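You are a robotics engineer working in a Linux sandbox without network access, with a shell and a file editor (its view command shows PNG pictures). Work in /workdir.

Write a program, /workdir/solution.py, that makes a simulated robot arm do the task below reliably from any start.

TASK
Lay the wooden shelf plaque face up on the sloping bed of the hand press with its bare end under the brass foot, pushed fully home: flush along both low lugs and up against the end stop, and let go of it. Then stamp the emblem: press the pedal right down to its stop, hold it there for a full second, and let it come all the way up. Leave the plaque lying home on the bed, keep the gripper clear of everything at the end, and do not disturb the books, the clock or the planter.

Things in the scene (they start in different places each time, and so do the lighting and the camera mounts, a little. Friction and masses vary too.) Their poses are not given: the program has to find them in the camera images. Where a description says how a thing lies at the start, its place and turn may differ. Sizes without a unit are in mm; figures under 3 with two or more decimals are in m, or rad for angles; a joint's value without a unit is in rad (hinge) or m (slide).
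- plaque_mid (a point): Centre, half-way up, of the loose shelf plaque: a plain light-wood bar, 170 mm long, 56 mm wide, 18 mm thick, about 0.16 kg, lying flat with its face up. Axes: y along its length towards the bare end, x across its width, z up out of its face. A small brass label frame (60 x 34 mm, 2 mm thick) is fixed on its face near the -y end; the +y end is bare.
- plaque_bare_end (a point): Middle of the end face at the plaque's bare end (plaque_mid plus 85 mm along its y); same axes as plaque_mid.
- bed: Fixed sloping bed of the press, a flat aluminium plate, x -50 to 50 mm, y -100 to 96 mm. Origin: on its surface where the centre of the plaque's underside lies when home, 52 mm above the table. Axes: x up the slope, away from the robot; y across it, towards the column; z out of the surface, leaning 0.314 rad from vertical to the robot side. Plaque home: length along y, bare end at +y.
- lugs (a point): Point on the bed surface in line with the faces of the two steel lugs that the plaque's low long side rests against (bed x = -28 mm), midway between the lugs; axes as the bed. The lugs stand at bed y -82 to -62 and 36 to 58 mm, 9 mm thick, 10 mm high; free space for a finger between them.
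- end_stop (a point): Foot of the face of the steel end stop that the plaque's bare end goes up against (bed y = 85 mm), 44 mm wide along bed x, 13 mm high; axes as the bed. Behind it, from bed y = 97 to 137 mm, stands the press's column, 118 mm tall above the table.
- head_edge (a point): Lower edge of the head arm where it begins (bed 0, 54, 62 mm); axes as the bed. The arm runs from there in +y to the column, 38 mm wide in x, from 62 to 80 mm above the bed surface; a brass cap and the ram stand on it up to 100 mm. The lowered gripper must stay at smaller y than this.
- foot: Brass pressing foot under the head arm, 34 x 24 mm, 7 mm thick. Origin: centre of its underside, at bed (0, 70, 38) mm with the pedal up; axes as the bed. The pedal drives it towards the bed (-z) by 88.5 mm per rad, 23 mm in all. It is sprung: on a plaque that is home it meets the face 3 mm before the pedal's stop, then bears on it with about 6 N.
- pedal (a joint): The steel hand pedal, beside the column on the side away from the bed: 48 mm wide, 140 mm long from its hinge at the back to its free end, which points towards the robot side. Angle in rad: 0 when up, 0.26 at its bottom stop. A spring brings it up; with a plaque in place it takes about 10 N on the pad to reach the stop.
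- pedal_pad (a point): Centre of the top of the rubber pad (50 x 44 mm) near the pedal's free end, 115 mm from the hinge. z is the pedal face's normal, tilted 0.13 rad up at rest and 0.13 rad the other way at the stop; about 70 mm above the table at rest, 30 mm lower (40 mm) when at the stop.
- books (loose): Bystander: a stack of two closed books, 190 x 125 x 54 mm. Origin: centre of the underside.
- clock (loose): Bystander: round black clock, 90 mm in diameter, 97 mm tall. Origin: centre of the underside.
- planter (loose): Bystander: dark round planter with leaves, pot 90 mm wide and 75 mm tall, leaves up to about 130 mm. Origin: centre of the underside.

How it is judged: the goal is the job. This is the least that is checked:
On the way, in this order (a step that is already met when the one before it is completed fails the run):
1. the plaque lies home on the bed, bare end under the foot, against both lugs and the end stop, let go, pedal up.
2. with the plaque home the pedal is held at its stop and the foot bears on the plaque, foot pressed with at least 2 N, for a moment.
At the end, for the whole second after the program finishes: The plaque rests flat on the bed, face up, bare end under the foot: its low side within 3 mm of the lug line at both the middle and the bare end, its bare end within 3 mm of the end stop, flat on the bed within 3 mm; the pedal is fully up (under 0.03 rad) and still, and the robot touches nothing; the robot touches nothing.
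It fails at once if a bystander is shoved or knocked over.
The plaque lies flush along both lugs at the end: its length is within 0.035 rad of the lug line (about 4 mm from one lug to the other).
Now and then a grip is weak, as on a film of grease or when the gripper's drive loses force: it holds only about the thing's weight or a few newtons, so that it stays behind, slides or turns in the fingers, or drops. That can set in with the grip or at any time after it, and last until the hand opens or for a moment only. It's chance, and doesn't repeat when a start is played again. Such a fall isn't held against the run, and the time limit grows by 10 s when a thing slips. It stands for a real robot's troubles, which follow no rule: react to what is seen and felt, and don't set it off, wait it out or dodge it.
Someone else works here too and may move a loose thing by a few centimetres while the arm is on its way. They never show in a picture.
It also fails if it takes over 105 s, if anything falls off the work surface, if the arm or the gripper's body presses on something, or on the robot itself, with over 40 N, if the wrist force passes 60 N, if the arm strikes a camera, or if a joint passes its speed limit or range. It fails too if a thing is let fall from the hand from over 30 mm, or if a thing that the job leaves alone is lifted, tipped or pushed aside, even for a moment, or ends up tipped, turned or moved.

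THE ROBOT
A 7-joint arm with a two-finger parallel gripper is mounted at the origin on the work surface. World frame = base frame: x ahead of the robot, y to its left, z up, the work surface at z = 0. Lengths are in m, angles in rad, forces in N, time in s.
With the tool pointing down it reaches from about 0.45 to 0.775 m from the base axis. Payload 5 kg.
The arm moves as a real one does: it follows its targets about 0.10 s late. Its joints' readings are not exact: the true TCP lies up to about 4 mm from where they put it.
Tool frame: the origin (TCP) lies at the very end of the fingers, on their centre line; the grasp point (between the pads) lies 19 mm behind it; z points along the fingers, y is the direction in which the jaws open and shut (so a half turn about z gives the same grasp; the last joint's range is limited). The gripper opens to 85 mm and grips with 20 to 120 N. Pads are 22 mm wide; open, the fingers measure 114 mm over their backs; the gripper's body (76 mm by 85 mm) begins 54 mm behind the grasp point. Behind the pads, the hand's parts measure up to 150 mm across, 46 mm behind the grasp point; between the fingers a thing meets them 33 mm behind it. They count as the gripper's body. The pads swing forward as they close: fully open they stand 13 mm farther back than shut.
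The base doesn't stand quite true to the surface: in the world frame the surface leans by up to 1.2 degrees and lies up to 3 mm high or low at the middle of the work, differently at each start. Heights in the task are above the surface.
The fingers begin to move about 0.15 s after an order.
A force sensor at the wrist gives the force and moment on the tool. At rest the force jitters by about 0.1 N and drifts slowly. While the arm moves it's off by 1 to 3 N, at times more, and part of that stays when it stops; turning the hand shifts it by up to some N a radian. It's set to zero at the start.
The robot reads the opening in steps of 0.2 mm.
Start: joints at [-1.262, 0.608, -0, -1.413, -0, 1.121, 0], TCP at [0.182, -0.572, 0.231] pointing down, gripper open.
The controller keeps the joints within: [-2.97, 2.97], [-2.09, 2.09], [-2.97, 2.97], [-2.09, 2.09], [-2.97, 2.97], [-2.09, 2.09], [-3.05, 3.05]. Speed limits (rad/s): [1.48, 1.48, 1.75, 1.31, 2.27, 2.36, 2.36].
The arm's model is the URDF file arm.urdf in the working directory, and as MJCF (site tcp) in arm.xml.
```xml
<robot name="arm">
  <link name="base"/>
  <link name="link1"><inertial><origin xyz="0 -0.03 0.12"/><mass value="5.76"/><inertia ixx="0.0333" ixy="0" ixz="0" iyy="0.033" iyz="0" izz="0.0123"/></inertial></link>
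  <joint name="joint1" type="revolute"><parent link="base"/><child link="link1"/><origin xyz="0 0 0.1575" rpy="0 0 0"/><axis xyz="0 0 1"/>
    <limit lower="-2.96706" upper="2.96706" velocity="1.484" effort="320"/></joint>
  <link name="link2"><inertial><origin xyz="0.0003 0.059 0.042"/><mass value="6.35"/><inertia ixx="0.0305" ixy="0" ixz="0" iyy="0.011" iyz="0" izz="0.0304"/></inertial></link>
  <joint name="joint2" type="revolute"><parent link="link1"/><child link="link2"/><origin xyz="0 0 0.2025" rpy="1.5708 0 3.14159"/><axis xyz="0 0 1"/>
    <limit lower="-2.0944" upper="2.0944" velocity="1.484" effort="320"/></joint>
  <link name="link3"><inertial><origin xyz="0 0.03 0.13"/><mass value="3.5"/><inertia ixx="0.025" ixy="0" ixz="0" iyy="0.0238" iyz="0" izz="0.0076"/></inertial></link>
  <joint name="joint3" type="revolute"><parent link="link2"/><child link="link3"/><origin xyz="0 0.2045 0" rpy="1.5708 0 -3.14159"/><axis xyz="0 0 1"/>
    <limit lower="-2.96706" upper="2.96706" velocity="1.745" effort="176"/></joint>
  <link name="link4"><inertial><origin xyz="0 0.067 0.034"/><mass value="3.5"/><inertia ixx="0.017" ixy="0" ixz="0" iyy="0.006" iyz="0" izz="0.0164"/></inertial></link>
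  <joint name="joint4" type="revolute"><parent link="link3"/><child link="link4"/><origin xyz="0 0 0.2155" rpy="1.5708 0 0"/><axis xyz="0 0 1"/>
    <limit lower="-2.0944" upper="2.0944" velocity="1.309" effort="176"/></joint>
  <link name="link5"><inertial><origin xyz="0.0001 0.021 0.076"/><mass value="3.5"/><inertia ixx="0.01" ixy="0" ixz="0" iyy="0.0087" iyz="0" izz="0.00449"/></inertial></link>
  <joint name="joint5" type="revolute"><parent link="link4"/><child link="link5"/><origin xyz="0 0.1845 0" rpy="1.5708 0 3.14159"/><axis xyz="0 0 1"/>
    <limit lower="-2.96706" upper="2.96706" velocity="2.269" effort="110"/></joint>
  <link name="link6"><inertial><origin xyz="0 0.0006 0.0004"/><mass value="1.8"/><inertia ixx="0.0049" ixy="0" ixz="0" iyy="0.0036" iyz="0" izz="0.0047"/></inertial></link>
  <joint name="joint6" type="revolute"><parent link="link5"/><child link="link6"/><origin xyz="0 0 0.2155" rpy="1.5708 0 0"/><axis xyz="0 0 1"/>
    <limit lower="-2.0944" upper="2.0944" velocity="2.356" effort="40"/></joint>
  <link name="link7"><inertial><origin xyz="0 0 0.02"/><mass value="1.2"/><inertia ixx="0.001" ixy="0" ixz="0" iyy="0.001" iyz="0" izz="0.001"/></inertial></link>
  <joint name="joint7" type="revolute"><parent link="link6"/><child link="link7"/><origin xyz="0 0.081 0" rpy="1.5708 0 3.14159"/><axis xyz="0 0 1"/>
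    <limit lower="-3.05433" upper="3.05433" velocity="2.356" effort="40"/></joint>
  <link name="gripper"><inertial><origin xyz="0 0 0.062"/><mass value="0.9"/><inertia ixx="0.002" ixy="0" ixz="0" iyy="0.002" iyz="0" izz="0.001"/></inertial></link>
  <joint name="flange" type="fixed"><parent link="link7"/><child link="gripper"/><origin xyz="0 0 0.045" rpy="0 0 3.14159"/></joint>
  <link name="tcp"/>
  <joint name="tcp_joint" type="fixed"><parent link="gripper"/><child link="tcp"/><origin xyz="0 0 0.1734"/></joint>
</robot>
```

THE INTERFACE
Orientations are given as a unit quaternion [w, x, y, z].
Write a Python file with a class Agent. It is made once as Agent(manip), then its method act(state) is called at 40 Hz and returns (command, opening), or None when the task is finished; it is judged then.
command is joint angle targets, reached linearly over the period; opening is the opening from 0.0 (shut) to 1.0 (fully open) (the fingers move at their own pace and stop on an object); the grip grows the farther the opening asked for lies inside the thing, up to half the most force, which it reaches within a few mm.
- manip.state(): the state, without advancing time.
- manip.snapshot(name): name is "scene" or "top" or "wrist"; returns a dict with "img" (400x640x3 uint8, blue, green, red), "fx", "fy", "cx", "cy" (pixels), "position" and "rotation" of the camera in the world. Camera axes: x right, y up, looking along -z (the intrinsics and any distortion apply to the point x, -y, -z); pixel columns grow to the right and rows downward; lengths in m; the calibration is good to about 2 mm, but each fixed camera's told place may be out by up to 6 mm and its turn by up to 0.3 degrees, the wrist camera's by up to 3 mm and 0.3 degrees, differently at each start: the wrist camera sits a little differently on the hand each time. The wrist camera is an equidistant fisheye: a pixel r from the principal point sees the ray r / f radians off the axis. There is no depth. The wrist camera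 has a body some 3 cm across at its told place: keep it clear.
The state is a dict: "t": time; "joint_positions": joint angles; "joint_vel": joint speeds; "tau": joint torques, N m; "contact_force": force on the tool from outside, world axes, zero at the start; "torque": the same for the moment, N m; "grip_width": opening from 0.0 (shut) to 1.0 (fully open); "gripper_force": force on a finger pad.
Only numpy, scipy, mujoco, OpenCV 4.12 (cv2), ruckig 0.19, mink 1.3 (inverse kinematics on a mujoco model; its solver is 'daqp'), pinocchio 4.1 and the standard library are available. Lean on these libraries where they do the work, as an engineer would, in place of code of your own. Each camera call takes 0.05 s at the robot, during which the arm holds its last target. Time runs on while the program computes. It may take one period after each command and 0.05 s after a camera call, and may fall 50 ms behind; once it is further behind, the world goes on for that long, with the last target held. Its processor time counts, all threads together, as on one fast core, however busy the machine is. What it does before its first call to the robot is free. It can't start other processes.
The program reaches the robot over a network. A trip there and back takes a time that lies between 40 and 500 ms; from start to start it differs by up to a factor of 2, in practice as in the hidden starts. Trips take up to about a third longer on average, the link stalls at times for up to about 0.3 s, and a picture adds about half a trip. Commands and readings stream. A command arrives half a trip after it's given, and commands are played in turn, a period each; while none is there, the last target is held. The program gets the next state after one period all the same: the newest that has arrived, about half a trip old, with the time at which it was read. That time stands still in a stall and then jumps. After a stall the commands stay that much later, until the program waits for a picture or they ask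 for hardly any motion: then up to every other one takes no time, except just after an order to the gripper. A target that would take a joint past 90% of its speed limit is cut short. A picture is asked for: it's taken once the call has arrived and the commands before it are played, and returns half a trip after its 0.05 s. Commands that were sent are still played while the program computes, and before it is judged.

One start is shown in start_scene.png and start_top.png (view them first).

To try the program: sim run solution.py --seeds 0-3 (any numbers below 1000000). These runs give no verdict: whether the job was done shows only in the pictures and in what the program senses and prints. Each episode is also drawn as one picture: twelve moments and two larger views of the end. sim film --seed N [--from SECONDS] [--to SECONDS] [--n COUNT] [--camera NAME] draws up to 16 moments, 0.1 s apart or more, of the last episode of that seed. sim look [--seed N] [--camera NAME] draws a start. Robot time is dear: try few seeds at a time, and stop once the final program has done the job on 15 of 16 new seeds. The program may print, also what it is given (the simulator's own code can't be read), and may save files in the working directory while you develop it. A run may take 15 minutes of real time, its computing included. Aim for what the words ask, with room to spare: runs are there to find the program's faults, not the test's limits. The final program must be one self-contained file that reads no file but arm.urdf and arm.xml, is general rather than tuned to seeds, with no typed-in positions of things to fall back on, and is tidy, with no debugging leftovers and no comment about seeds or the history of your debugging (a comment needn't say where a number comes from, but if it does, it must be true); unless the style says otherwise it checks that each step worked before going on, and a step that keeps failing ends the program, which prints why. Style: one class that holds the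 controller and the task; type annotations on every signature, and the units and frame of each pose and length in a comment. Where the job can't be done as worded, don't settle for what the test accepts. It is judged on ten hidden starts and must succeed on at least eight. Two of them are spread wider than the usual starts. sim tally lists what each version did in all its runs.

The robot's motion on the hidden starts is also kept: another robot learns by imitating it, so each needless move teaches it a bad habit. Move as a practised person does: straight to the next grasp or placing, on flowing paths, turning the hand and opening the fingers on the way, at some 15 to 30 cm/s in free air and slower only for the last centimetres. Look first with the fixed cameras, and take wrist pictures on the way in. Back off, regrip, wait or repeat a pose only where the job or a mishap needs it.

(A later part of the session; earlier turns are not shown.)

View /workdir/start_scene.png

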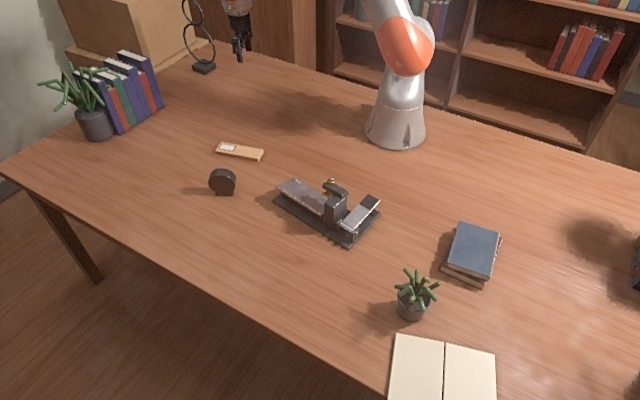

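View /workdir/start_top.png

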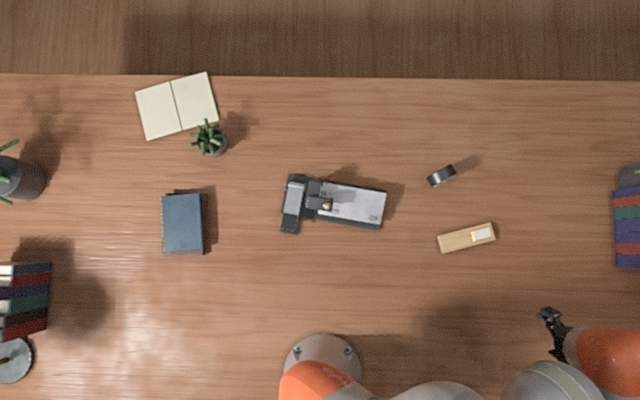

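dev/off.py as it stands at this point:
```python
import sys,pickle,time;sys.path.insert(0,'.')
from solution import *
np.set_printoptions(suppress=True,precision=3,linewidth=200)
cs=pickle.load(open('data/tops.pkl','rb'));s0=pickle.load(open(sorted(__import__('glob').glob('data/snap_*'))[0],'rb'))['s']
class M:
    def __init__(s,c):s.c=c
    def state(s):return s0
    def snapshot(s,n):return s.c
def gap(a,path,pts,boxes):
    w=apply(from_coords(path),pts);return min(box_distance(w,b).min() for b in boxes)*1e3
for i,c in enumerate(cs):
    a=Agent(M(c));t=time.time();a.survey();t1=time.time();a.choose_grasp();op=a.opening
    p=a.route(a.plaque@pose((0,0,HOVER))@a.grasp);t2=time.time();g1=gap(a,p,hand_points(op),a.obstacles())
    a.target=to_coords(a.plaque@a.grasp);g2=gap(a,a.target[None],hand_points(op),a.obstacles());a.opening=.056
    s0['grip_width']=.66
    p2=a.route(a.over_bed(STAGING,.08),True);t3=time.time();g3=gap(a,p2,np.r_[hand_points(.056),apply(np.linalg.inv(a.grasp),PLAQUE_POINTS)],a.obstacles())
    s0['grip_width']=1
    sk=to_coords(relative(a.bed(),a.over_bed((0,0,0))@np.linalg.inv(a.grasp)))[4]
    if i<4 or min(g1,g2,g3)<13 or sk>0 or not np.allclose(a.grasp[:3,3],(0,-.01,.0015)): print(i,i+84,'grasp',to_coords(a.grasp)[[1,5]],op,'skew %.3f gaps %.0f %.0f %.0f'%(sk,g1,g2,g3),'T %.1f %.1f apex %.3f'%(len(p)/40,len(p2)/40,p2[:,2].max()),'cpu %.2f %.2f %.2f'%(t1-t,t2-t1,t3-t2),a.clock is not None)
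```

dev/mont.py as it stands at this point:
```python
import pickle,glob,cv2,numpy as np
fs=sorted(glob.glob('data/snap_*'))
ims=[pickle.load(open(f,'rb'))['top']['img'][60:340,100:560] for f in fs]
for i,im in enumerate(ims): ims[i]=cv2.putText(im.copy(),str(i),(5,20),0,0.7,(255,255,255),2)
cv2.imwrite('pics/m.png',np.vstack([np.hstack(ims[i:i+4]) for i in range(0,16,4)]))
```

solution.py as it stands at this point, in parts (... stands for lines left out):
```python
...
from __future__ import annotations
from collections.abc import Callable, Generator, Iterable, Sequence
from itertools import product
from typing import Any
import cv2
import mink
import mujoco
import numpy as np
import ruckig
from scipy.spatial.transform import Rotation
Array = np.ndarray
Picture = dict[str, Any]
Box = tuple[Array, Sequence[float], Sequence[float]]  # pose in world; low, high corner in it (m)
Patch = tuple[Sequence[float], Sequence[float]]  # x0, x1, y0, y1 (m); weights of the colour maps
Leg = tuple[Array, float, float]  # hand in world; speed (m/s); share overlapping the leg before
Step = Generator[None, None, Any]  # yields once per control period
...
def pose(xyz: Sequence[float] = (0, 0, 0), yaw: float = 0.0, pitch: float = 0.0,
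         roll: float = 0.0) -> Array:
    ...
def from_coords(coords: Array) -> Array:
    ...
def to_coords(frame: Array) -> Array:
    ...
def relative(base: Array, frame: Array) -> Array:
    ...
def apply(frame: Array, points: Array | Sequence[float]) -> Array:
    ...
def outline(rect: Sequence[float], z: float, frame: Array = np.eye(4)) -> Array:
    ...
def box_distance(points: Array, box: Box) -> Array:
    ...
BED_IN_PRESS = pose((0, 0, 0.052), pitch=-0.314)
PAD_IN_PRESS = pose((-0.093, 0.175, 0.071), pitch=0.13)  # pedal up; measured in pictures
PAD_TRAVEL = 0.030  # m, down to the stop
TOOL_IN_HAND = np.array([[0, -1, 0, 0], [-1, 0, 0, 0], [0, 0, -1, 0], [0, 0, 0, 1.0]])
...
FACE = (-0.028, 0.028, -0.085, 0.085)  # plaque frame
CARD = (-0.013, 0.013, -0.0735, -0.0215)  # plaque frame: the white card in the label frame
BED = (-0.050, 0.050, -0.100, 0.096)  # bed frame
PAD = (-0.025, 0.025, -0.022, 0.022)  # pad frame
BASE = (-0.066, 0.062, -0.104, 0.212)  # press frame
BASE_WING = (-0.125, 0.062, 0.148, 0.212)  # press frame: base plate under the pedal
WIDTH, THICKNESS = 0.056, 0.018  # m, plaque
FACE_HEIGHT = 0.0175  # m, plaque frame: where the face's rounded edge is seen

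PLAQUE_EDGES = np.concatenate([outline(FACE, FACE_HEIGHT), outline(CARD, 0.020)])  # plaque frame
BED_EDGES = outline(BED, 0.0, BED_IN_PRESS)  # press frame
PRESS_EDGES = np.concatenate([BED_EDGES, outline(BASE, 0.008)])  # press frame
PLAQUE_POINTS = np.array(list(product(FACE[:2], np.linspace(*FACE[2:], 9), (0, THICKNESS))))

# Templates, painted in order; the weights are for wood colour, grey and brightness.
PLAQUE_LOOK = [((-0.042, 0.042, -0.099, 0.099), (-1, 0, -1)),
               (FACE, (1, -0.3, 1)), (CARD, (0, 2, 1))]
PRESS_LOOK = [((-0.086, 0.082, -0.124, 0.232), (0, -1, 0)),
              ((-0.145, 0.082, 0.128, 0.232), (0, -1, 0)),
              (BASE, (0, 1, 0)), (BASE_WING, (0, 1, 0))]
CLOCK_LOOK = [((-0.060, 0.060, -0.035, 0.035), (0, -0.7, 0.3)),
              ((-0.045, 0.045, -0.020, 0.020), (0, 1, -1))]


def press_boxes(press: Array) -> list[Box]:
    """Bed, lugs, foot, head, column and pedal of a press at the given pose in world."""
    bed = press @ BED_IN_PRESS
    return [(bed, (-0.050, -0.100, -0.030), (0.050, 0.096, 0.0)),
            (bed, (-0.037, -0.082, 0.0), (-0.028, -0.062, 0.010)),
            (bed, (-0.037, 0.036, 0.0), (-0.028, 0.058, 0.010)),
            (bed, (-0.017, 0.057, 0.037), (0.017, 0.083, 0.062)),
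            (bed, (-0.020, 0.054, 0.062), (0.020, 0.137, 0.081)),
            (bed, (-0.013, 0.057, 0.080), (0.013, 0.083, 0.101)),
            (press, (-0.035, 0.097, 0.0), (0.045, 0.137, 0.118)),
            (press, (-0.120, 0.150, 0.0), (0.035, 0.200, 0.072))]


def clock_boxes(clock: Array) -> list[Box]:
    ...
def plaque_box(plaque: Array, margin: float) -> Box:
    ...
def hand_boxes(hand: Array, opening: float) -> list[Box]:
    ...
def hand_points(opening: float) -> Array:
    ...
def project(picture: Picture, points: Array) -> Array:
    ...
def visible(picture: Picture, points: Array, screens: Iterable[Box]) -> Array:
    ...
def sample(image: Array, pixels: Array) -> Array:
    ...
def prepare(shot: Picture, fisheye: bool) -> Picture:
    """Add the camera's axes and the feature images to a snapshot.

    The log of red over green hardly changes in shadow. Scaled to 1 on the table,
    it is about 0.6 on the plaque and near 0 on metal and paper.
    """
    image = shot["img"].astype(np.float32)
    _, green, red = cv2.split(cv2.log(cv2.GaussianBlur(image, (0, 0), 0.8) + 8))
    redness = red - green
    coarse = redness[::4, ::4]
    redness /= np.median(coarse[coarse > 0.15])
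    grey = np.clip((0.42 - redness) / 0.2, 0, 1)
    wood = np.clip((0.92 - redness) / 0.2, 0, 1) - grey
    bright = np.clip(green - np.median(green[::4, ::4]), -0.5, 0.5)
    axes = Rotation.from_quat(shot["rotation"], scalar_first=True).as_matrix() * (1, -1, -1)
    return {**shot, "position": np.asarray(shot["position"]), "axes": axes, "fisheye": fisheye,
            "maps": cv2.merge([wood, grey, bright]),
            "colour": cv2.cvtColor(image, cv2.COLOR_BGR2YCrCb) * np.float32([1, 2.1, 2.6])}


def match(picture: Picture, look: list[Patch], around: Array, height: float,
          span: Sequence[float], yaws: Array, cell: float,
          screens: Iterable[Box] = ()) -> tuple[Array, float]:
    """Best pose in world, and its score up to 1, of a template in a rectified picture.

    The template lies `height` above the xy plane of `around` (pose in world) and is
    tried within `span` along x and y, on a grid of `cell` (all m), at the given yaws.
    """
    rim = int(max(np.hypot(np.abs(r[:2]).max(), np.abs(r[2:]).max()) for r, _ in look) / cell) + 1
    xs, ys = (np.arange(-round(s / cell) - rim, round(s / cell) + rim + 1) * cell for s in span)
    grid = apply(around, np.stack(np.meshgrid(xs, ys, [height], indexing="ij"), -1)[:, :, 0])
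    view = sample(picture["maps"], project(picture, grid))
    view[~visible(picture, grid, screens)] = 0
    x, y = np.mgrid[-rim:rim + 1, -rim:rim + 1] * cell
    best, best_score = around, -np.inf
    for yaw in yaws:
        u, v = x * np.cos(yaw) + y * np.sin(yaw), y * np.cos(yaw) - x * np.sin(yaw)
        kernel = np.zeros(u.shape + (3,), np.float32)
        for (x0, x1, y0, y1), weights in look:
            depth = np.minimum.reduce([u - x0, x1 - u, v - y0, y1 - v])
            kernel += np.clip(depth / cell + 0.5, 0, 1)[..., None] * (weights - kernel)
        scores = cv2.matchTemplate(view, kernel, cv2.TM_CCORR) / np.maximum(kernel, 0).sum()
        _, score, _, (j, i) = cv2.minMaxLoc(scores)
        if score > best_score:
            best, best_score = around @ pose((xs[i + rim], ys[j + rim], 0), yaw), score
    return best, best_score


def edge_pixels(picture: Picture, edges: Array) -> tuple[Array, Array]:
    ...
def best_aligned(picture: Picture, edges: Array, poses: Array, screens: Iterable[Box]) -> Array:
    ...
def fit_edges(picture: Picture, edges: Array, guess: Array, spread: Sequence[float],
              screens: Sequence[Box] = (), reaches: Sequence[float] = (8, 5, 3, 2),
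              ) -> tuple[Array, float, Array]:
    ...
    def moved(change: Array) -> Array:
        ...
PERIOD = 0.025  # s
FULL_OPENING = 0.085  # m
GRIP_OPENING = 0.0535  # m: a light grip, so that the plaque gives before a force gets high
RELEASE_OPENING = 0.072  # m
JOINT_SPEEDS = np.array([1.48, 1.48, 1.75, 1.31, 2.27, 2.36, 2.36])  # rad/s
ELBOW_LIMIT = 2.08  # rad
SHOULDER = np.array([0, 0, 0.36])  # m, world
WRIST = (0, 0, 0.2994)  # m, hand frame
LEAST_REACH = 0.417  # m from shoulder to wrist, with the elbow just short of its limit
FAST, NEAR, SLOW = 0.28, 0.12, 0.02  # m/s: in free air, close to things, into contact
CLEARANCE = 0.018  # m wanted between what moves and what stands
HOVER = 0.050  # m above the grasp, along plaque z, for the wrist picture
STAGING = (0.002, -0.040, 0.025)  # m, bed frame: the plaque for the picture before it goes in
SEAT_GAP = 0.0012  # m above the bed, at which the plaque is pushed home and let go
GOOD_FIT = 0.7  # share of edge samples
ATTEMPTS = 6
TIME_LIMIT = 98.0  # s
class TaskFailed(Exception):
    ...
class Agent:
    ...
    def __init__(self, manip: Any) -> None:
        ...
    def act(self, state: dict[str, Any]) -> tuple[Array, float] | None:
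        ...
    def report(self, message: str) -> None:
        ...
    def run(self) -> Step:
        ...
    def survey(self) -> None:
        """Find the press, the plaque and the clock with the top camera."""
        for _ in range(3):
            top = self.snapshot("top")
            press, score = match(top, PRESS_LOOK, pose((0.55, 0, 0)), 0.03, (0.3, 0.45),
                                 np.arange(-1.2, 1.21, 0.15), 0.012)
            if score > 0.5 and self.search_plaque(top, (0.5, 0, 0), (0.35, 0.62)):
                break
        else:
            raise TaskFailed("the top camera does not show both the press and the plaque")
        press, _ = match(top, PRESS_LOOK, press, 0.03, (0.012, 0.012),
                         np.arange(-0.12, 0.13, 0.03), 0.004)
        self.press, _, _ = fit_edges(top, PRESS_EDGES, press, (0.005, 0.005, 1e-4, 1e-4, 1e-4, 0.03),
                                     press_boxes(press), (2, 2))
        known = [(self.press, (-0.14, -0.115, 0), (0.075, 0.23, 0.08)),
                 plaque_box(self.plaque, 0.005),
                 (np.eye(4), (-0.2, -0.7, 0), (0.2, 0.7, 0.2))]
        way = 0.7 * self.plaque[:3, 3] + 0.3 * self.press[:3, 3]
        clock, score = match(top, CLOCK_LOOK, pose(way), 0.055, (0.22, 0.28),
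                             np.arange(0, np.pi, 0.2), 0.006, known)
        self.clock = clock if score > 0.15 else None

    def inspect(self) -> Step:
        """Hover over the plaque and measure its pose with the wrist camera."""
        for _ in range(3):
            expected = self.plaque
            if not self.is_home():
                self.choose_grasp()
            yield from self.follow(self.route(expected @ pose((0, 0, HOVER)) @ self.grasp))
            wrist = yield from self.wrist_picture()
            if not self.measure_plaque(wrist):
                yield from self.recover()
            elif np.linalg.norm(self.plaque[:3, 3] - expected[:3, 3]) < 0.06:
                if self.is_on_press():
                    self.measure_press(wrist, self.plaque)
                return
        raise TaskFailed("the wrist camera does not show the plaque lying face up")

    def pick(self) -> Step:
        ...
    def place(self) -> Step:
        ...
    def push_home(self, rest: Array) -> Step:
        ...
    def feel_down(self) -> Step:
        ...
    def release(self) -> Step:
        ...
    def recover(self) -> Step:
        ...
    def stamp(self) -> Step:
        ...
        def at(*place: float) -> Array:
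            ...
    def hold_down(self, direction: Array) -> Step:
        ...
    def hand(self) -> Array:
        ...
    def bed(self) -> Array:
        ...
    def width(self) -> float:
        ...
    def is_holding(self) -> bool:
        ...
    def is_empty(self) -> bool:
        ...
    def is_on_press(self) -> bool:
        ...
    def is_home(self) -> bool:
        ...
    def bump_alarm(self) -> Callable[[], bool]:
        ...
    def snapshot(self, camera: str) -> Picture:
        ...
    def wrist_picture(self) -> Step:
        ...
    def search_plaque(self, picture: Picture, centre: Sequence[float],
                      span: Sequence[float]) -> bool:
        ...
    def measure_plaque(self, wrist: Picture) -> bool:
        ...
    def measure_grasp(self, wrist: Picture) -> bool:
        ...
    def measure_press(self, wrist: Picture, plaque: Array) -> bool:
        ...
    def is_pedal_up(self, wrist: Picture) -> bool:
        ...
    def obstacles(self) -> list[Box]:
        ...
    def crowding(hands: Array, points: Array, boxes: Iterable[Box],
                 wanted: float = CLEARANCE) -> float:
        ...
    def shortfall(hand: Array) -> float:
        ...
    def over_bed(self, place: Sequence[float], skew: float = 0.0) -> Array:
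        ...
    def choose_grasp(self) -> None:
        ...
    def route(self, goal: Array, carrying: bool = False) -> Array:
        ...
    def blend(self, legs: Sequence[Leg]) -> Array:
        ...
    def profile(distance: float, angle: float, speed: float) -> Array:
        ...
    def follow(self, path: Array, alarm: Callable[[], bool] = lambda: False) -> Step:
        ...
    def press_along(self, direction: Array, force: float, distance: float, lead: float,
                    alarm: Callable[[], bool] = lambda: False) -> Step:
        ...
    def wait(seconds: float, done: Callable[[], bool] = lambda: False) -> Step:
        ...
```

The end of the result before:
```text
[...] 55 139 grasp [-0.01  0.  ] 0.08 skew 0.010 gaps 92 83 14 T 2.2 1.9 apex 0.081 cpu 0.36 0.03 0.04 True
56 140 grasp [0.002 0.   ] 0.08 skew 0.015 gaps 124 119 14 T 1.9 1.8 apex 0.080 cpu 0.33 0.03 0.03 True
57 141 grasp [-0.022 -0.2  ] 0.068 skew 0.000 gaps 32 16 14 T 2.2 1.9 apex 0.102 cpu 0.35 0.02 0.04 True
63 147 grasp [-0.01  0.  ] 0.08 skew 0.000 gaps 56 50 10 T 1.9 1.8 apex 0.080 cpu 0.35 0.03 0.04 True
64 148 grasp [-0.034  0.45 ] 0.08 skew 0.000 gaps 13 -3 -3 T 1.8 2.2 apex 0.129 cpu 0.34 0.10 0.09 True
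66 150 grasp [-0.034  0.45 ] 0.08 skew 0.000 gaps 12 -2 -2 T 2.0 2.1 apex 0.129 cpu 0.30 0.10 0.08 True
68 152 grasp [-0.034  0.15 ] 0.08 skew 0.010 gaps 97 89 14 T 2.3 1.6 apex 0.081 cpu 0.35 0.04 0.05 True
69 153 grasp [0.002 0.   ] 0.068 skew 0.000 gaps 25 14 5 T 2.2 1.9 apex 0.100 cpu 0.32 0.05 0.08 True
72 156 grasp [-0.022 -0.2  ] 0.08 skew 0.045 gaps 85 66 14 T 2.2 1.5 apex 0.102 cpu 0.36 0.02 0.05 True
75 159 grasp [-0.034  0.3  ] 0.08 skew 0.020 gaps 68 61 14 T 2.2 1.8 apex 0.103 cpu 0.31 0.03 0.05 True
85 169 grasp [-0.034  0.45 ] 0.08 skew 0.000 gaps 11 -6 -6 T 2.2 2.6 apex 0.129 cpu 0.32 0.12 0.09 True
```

```bash
cd /workdir; cat > dev/off2.py <<'E'
exec(open('dev/off.py').read().split('for i,c in enum')[0])
out=[]
for i in map(int,sys.argv[1:]):
    c=cs[i];a=Agent(M(c));a.survey();p=prepare(c,False);im=cv2.resize(c['img'],None,fx=2,fy=2,interpolation=2)
    for T,E in((a.press,PRESS_EDGES),(a.plaque,PLAQUE_EDGES),(a.clock,outline((-.045,.045,-.019,.019),.055))):
        if T is not None:
            for q in project(p,apply(T,E[::2,0])): cv2.circle(im,(int(q[0]*2+1),int(q[1]*2+1)),1,(0,255,0),-1)
    out.append(cv2.putText(im[240:720,560:1160].copy(),str(i),(5,20),0,.7,(255,255,255),2))
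cv2.imwrite('pics/m.png',np.vstack([np.hstack(out[k:k+3]) for k in range(0,len(out),3)]))
E
python dev/off2.py 8 14 25 28 40 64 66 69 85
```

View /workdir/pics/m.png

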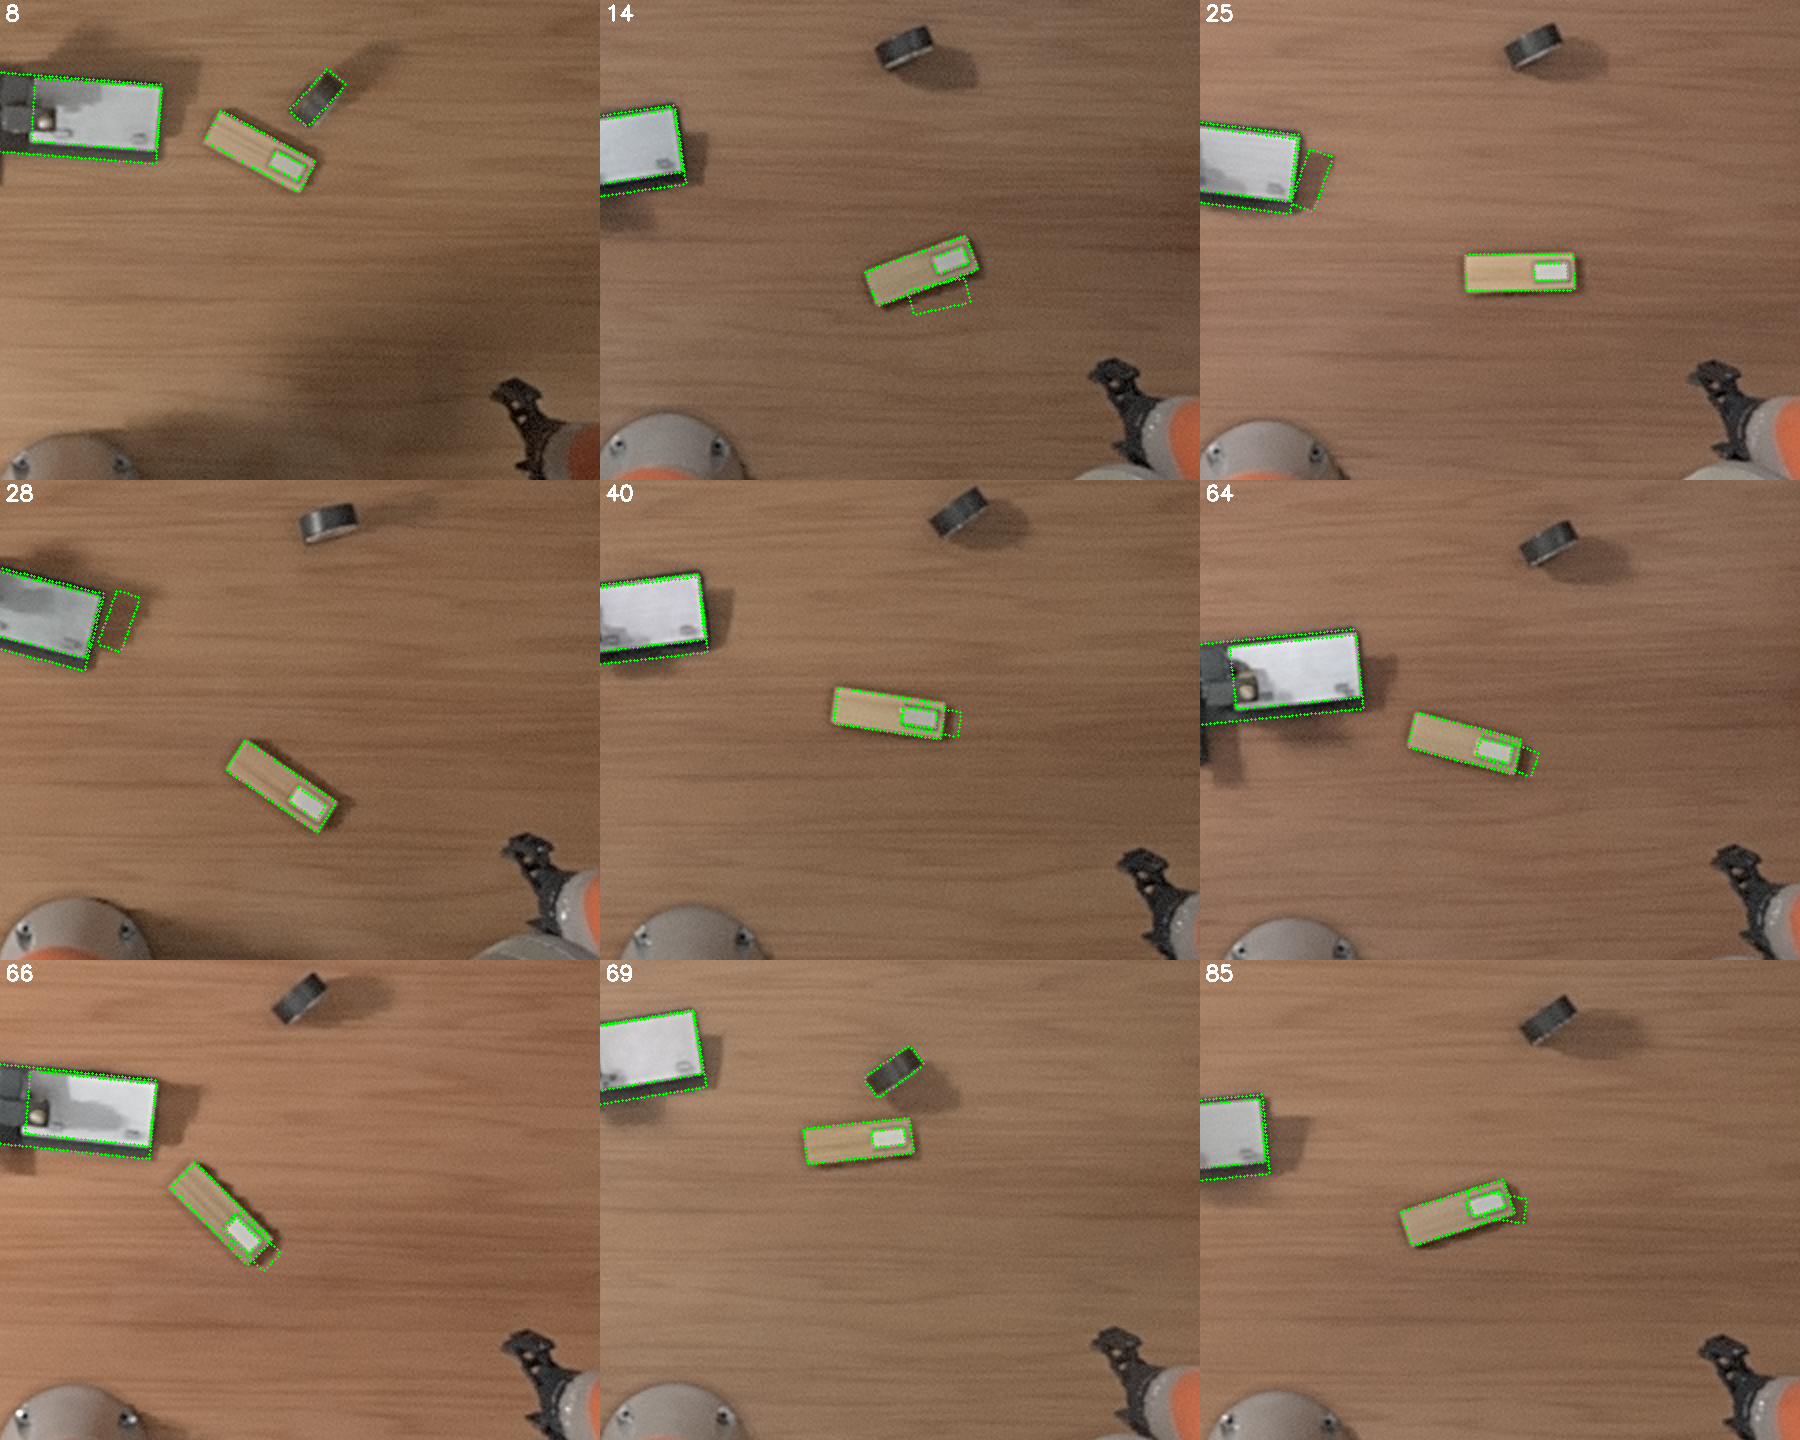

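```bash
cd /workdir; python - <<'E'
s=open('solution.py').read()
a=s.index('# Templates, painted');b=s.index('def press_boxes')
s=s[:a]+'''# Templates, painted in order; the weights are for wood colour, grey, brightness and black.
PLAQUE_LOOK = [((-0.042, 0.042, -0.099, 0.099), (-1, 0, -1, 0)),
               (FACE, (1, -0.3, 1, 0)), (CARD, (0, 2, 1, 0))]
PRESS_LOOK = [((-0.086, 0.082, -0.124, 0.232), (0, -1, 0, 0)),
              ((-0.145, 0.082, 0.128, 0.232), (0, -1, 0, 0)),
              (BASE, (0, 1, 0, 0)), (BASE_WING, (0, 1, 0, 0))]
CLOCK_LOOK = [((-0.060, 0.060, -0.035, 0.035), (0, 0, 0, -0.7)),
              ((-0.045, 0.045, -0.020, 0.020), (0, 0, 0, 1))]


'''+s[b:]
s=s.replace('''    axes = Rot''','''    black = np.clip((0.7 - redness) / 0.2, 0, 1) * np.clip(-bright / 0.2, 0, 1)
    axes = Rot''').replace('[wood, grey, bright]','[wood, grey, bright, black]').replace('u.shape + (3,)','u.shape + (4,)')
s=s.replace('''                 plaque_box(self.plaque, 0.005),
''','').replace('score > 0.15 else None','score > 0.25 else None')
s=s.replace('''            elif np.linalg.norm(self.plaque[:3, 3] - expected[:3, 3]) < 0.06:
                if self.is_on_press():
                    self.measure_press(wrist, self.plaque)
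                return
''','''                continue
            shift = self.plaque[:3, 3] - expected[:3, 3]
            if self.is_on_press():
                self.measure_press(wrist, self.plaque)
            elif self.clock is not None and np.linalg.norm(shift[:2]) < 0.012:
                # So small a shift is the top camera's error, which the clock's place shares.
                self.clock = pose(shift) @ self.clock
            if np.linalg.norm(shift) < 0.06:
                return
''')
open('solution.py','w').write(s)
E
sed -i "s/a.clock is not None)/a.clock is not None)/" dev/off.py; OMP_NUM_THREADS=1 python dev/off.py
cat > dev/go.sh <<'E'
cd /workdir; cat solution.py dev/hook.py > dev/dbg.py; sim run dev/dbg.py --seeds $1
E
bash dev/go.sh 2-3
```

```text
0 84 grasp [-0.01  0.  ] 0.08 skew 0.000 gaps 148 143 14 T 1.8 2.4 apex 0.080 cpu 0.37 0.03 0.04 True
1 85 grasp [-0.01  0.  ] 0.08 skew 0.000 gaps 73 58 14 T 2.4 1.4 apex 0.080 cpu 0.39 0.03 0.04 True
2 86 grasp [-0.01  0.  ] 0.08 skew 0.000 gaps 111 103 14 T 2.2 1.3 apex 0.080 cpu 0.48 0.03 0.04 True
3 87 grasp [-0.01  0.  ] 0.08 skew 0.000 gaps 184 179 14 T 2.0 1.6 apex 0.080 cpu 0.50 0.03 0.05 True
6 90 grasp [-0.034  0.45 ] 0.08 skew 0.040 gaps 98 89 14 T 2.0 1.4 apex 0.084 cpu 0.47 0.04 0.03 True
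8 92 grasp [0.002 0.   ] 0.068 skew 0.000 gaps 17 -1 4 T 2.3 1.4 apex 0.080 cpu 0.44 0.15 0.07 True
12 96 grasp [-0.034  0.45 ] 0.068 skew 0.000 gaps 22 17 14 T 2.1 1.6 apex 0.084 cpu 0.41 0.07 0.04 True
18 102 grasp [-0.022 -0.2  ] 0.08 skew 0.075 gaps 57 43 14 T 2.2 1.7 apex 0.083 cpu 0.40 0.03 0.04 True
33 117 grasp [-0.022 -0.2  ] 0.08 skew 0.010 gaps 160 155 14 T 1.6 2.3 apex 0.082 cpu 0.39 0.03 0.04 True
46 130 grasp [-0.034  0.45 ] 0.08 skew 0.080 gaps 150 150 14 T 1.7 1.9 apex 0.084 cpu 0.44 0.03 0.04 True
55 139 grasp [-0.01  0.  ] 0.08 skew 0.010 gaps 92 83 14 T 2.2 1.9 apex 0.081 cpu 0.49 0.04 0.05 True
56 140 grasp [0.002 0.   ] 0.08 skew 0.015 gaps 124 119 14 T 1.9 1.8 apex 0.080 cpu 0.49 0.04 0.05 True
57 141 grasp [-0.022 -0.2  ] 0.08 skew 0.000 gaps 34 23 14 T 2.2 1.9 apex 0.102 cpu 0.47 0.03 0.05 True
63 147 grasp [-0.01  0.  ] 0.08 skew 0.000 gaps 56 50 10 T 1.9 1.8 apex 0.080 cpu 0.39 0.03 0.04 True
64 148 grasp [-0.01  0.3 ] 0.08 skew 0.000 gaps 183 180 14 T 1.9 1.5 apex 0.083 cpu 0.40 0.03 0.02 False
68 152 grasp [-0.034  0.15 ] 0.08 skew 0.010 gaps 101 93 14 T 2.3 1.6 apex 0.081 cpu 0.42 0.03 0.06 True
69 153 grasp [0.012 0.15 ] 0.068 skew 0.000 gaps 21 6 1 T 2.2 1.9 apex 0.126 cpu 0.45 0.07 0.10 True
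72 156 grasp [-0.022 -0.2  ] 0.08 skew 0.045 gaps 88 69 14 T 2.2 1.5 apex 0.102 cpu 0.42 0.03 0.04 True
75 159 grasp [-0.034  0.3  ] 0.08 skew 0.020 gaps 68 61 14 T 2.2 1.8 apex 0.103 cpu 0.42 0.03 0.05 True
seed 2: ran (17.82 s, 0.72 s of it while the program computed)
  peaks (forces smoothed over 0.04 s; joint_speed as a share of its limit): {'wrist_N': 29.74, 'joint_speed': 0.48}; upsets: ['plaque was moved 19 mm at 2.3 s']
  printed:
    /workdir/data/run_1799215876095113613.pkl
      0.3 s  press [ 629.15  -85.27 -203.09] plaque [ 424.24 -189.81 -691.59] clock [ 304.54   20.24 3091.59]
      3.3 s  plaque True [16.13 -2.51 -4.27 -9.24  7.6  15.62] share 1.00 sd [ 0.26  0.18  0.46  5.64 14.25  2.02] fits 1
      6.7 s  grasp True [-10.   0.] d [ 0.92 -0.05  1.69  4.22 -1.07 -1.83] w 54.4 f 52 share 0.98 sd [ 0.22  0.25  0.6  12.96  4.82  3.76] fits 1
      6.7 s  press True [ -4.42  -0.48  -4.19 -16.42   0.19   1.38] share 1.00 sd [ 0.71  0.68  0.91 10.9  11.95  7.75] fits 2
      8.3 s  pushed 0.25s F [  4.79 -10.93  14.21] at [ 0.76 -0.91  1.56 -0.64 -0.94 -0.59]
     10.1 s  plaque True [ 0.31  0.41  1.22 -7.46 -0.17  9.35] share 0.88 sd [ 0.28  0.22  0.61  8.71 15.63  2.23] fits 1
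     10.1 s  press True [-0.11 -0.1   0.95 -4.27 -0.24  4.73] share 0.99 sd [ 0.55  0.41  0.55  8.21 11.74  3.94] fits 2
     10.1 s     HOME ERR [ 0.13  0.76  0.28 -1.94  0.07  6.17]
     13.6 s  stop at [-95.44 178.15  43.19  -0.07  -1.24   0.43]
     16.4 s  pad True [-0.07  1.35  2.08 -0.53  0.17  0.28] share 1.00 sd [0.25 0.39 1.14 9.77 9.74 8.88] fits 1
     16.4 s  stamped; the pedal is up and the hand is clear
seed 3: ran (30.11 s, 1.97 s of it while the program computed)
  peaks (forces smoothed over 0.04 s; joint_speed as a share of its limit): {'wrist_N': 47.9, 'joint_speed': 0.53}; upsets: ['plaque was moved 25 mm at 1.8 s']
  printed:
    /workdir/data/run_1799215876100536221.pkl
      0.3 s  press [614.89 -31.8   43.47] plaque [ 402.03 -257.79 -791.59] clock [ 255.2   132.86 2991.59]
      3.1 s  plaque True [-22.92   7.02  -6.44 -17.49  -5.35   8.08] share 0.97 sd [ 0.28  0.32  0.79 14.85 16.14  2.18] fits 1
      7.0 s  grasp True [-10.   0.] d [  0.38  -0.3   -0.27   7.3    2.94 -47.98] w 54.4 f 51 share 0.88 sd [ 0.36  0.29  0.7  14.71 14.46  3.97] fits 2
      7.0 s  press True [  1.63   2.89  -1.49 -15.73   0.08   0.88] share 1.00 sd [ 0.71  0.66  0.94 10.88 11.72  6.03] fits 3
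      8.9 s  pushed 0.33s F [  4.69 -10.03  48.16] at [ 2.21 -1.15  2.36 -0.55 -4.41 -1.16]
     10.9 s  plaque True [  0.65  -0.06  -2.43 -12.27 -41.34 -32.33] share 0.36 sd [ 1.08  0.45  1.27 25.31 57.62  6.56] fits 19
     10.9 s  press True [-0.19  0.32  0.88 -3.38 -0.73  5.68] share 1.00 sd [ 0.55  0.43  0.62  8.81 11.63  4.38] fits 20
     10.9 s     HOME ERR [  0.59  -0.09  -3.33  -7.13 -40.64 -36.69]
     13.9 s  grasp True [-10.   0.] d [  0.5   -0.39  -1.81   0.56  -2.62 -32.76] w 55.3 f 24 share 0.74 sd [ 0.32  0.42  1.08 18.7  13.64  3.8 ] fits 2
     13.9 s  press True [-0.36 -0.32  0.14  1.34  0.31  1.64] share 0.99 sd [ 0.5   0.4   0.54  7.74 11.8   3.53] fits 3
     18.6 s  the lugs and the end stop were not both felt
     18.6 s  pushed 3.66s F [ 7.12 -1.89  1.42] at [-0.73  2.5   1.38 -0.07 -1.91 -0.27]
     20.4 s  plaque True [  1.     0.67  -2.18  -3.57 -67.09  -8.58] share 0.22 sd [ 0.9   0.52  1.09 27.86 37.34 10.97] fits 19
     20.4 s  press True [ 0.26  0.33  0.06 -0.14 -0.56  0.68] share 1.00 sd [ 0.56  0.35  0.52  7.09 11.57  3.61] fits 20
     20.4 s     HOME ERR [  0.76   0.38  -2.16  -3.19 -66.54  -9.19]
     25.7 s  stop at [-95.52 177.96  36.56  -0.14  -0.99   0.07]
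     28.7 s  pad True [ 1.63  2.09 -2.45 -3.67  1.08 -0.23] share 1.00 sd [0.25 0.4  1.23 9.94 9.85 8.75] fits 1
     28.7 s  stamped; the pedal is up and the hand is clear
seed 2 drawn, picture: /workdir/pics/film_22_2.png
seed 3 drawn, picture: /workdir/pics/film_22_3.png
2 run
```

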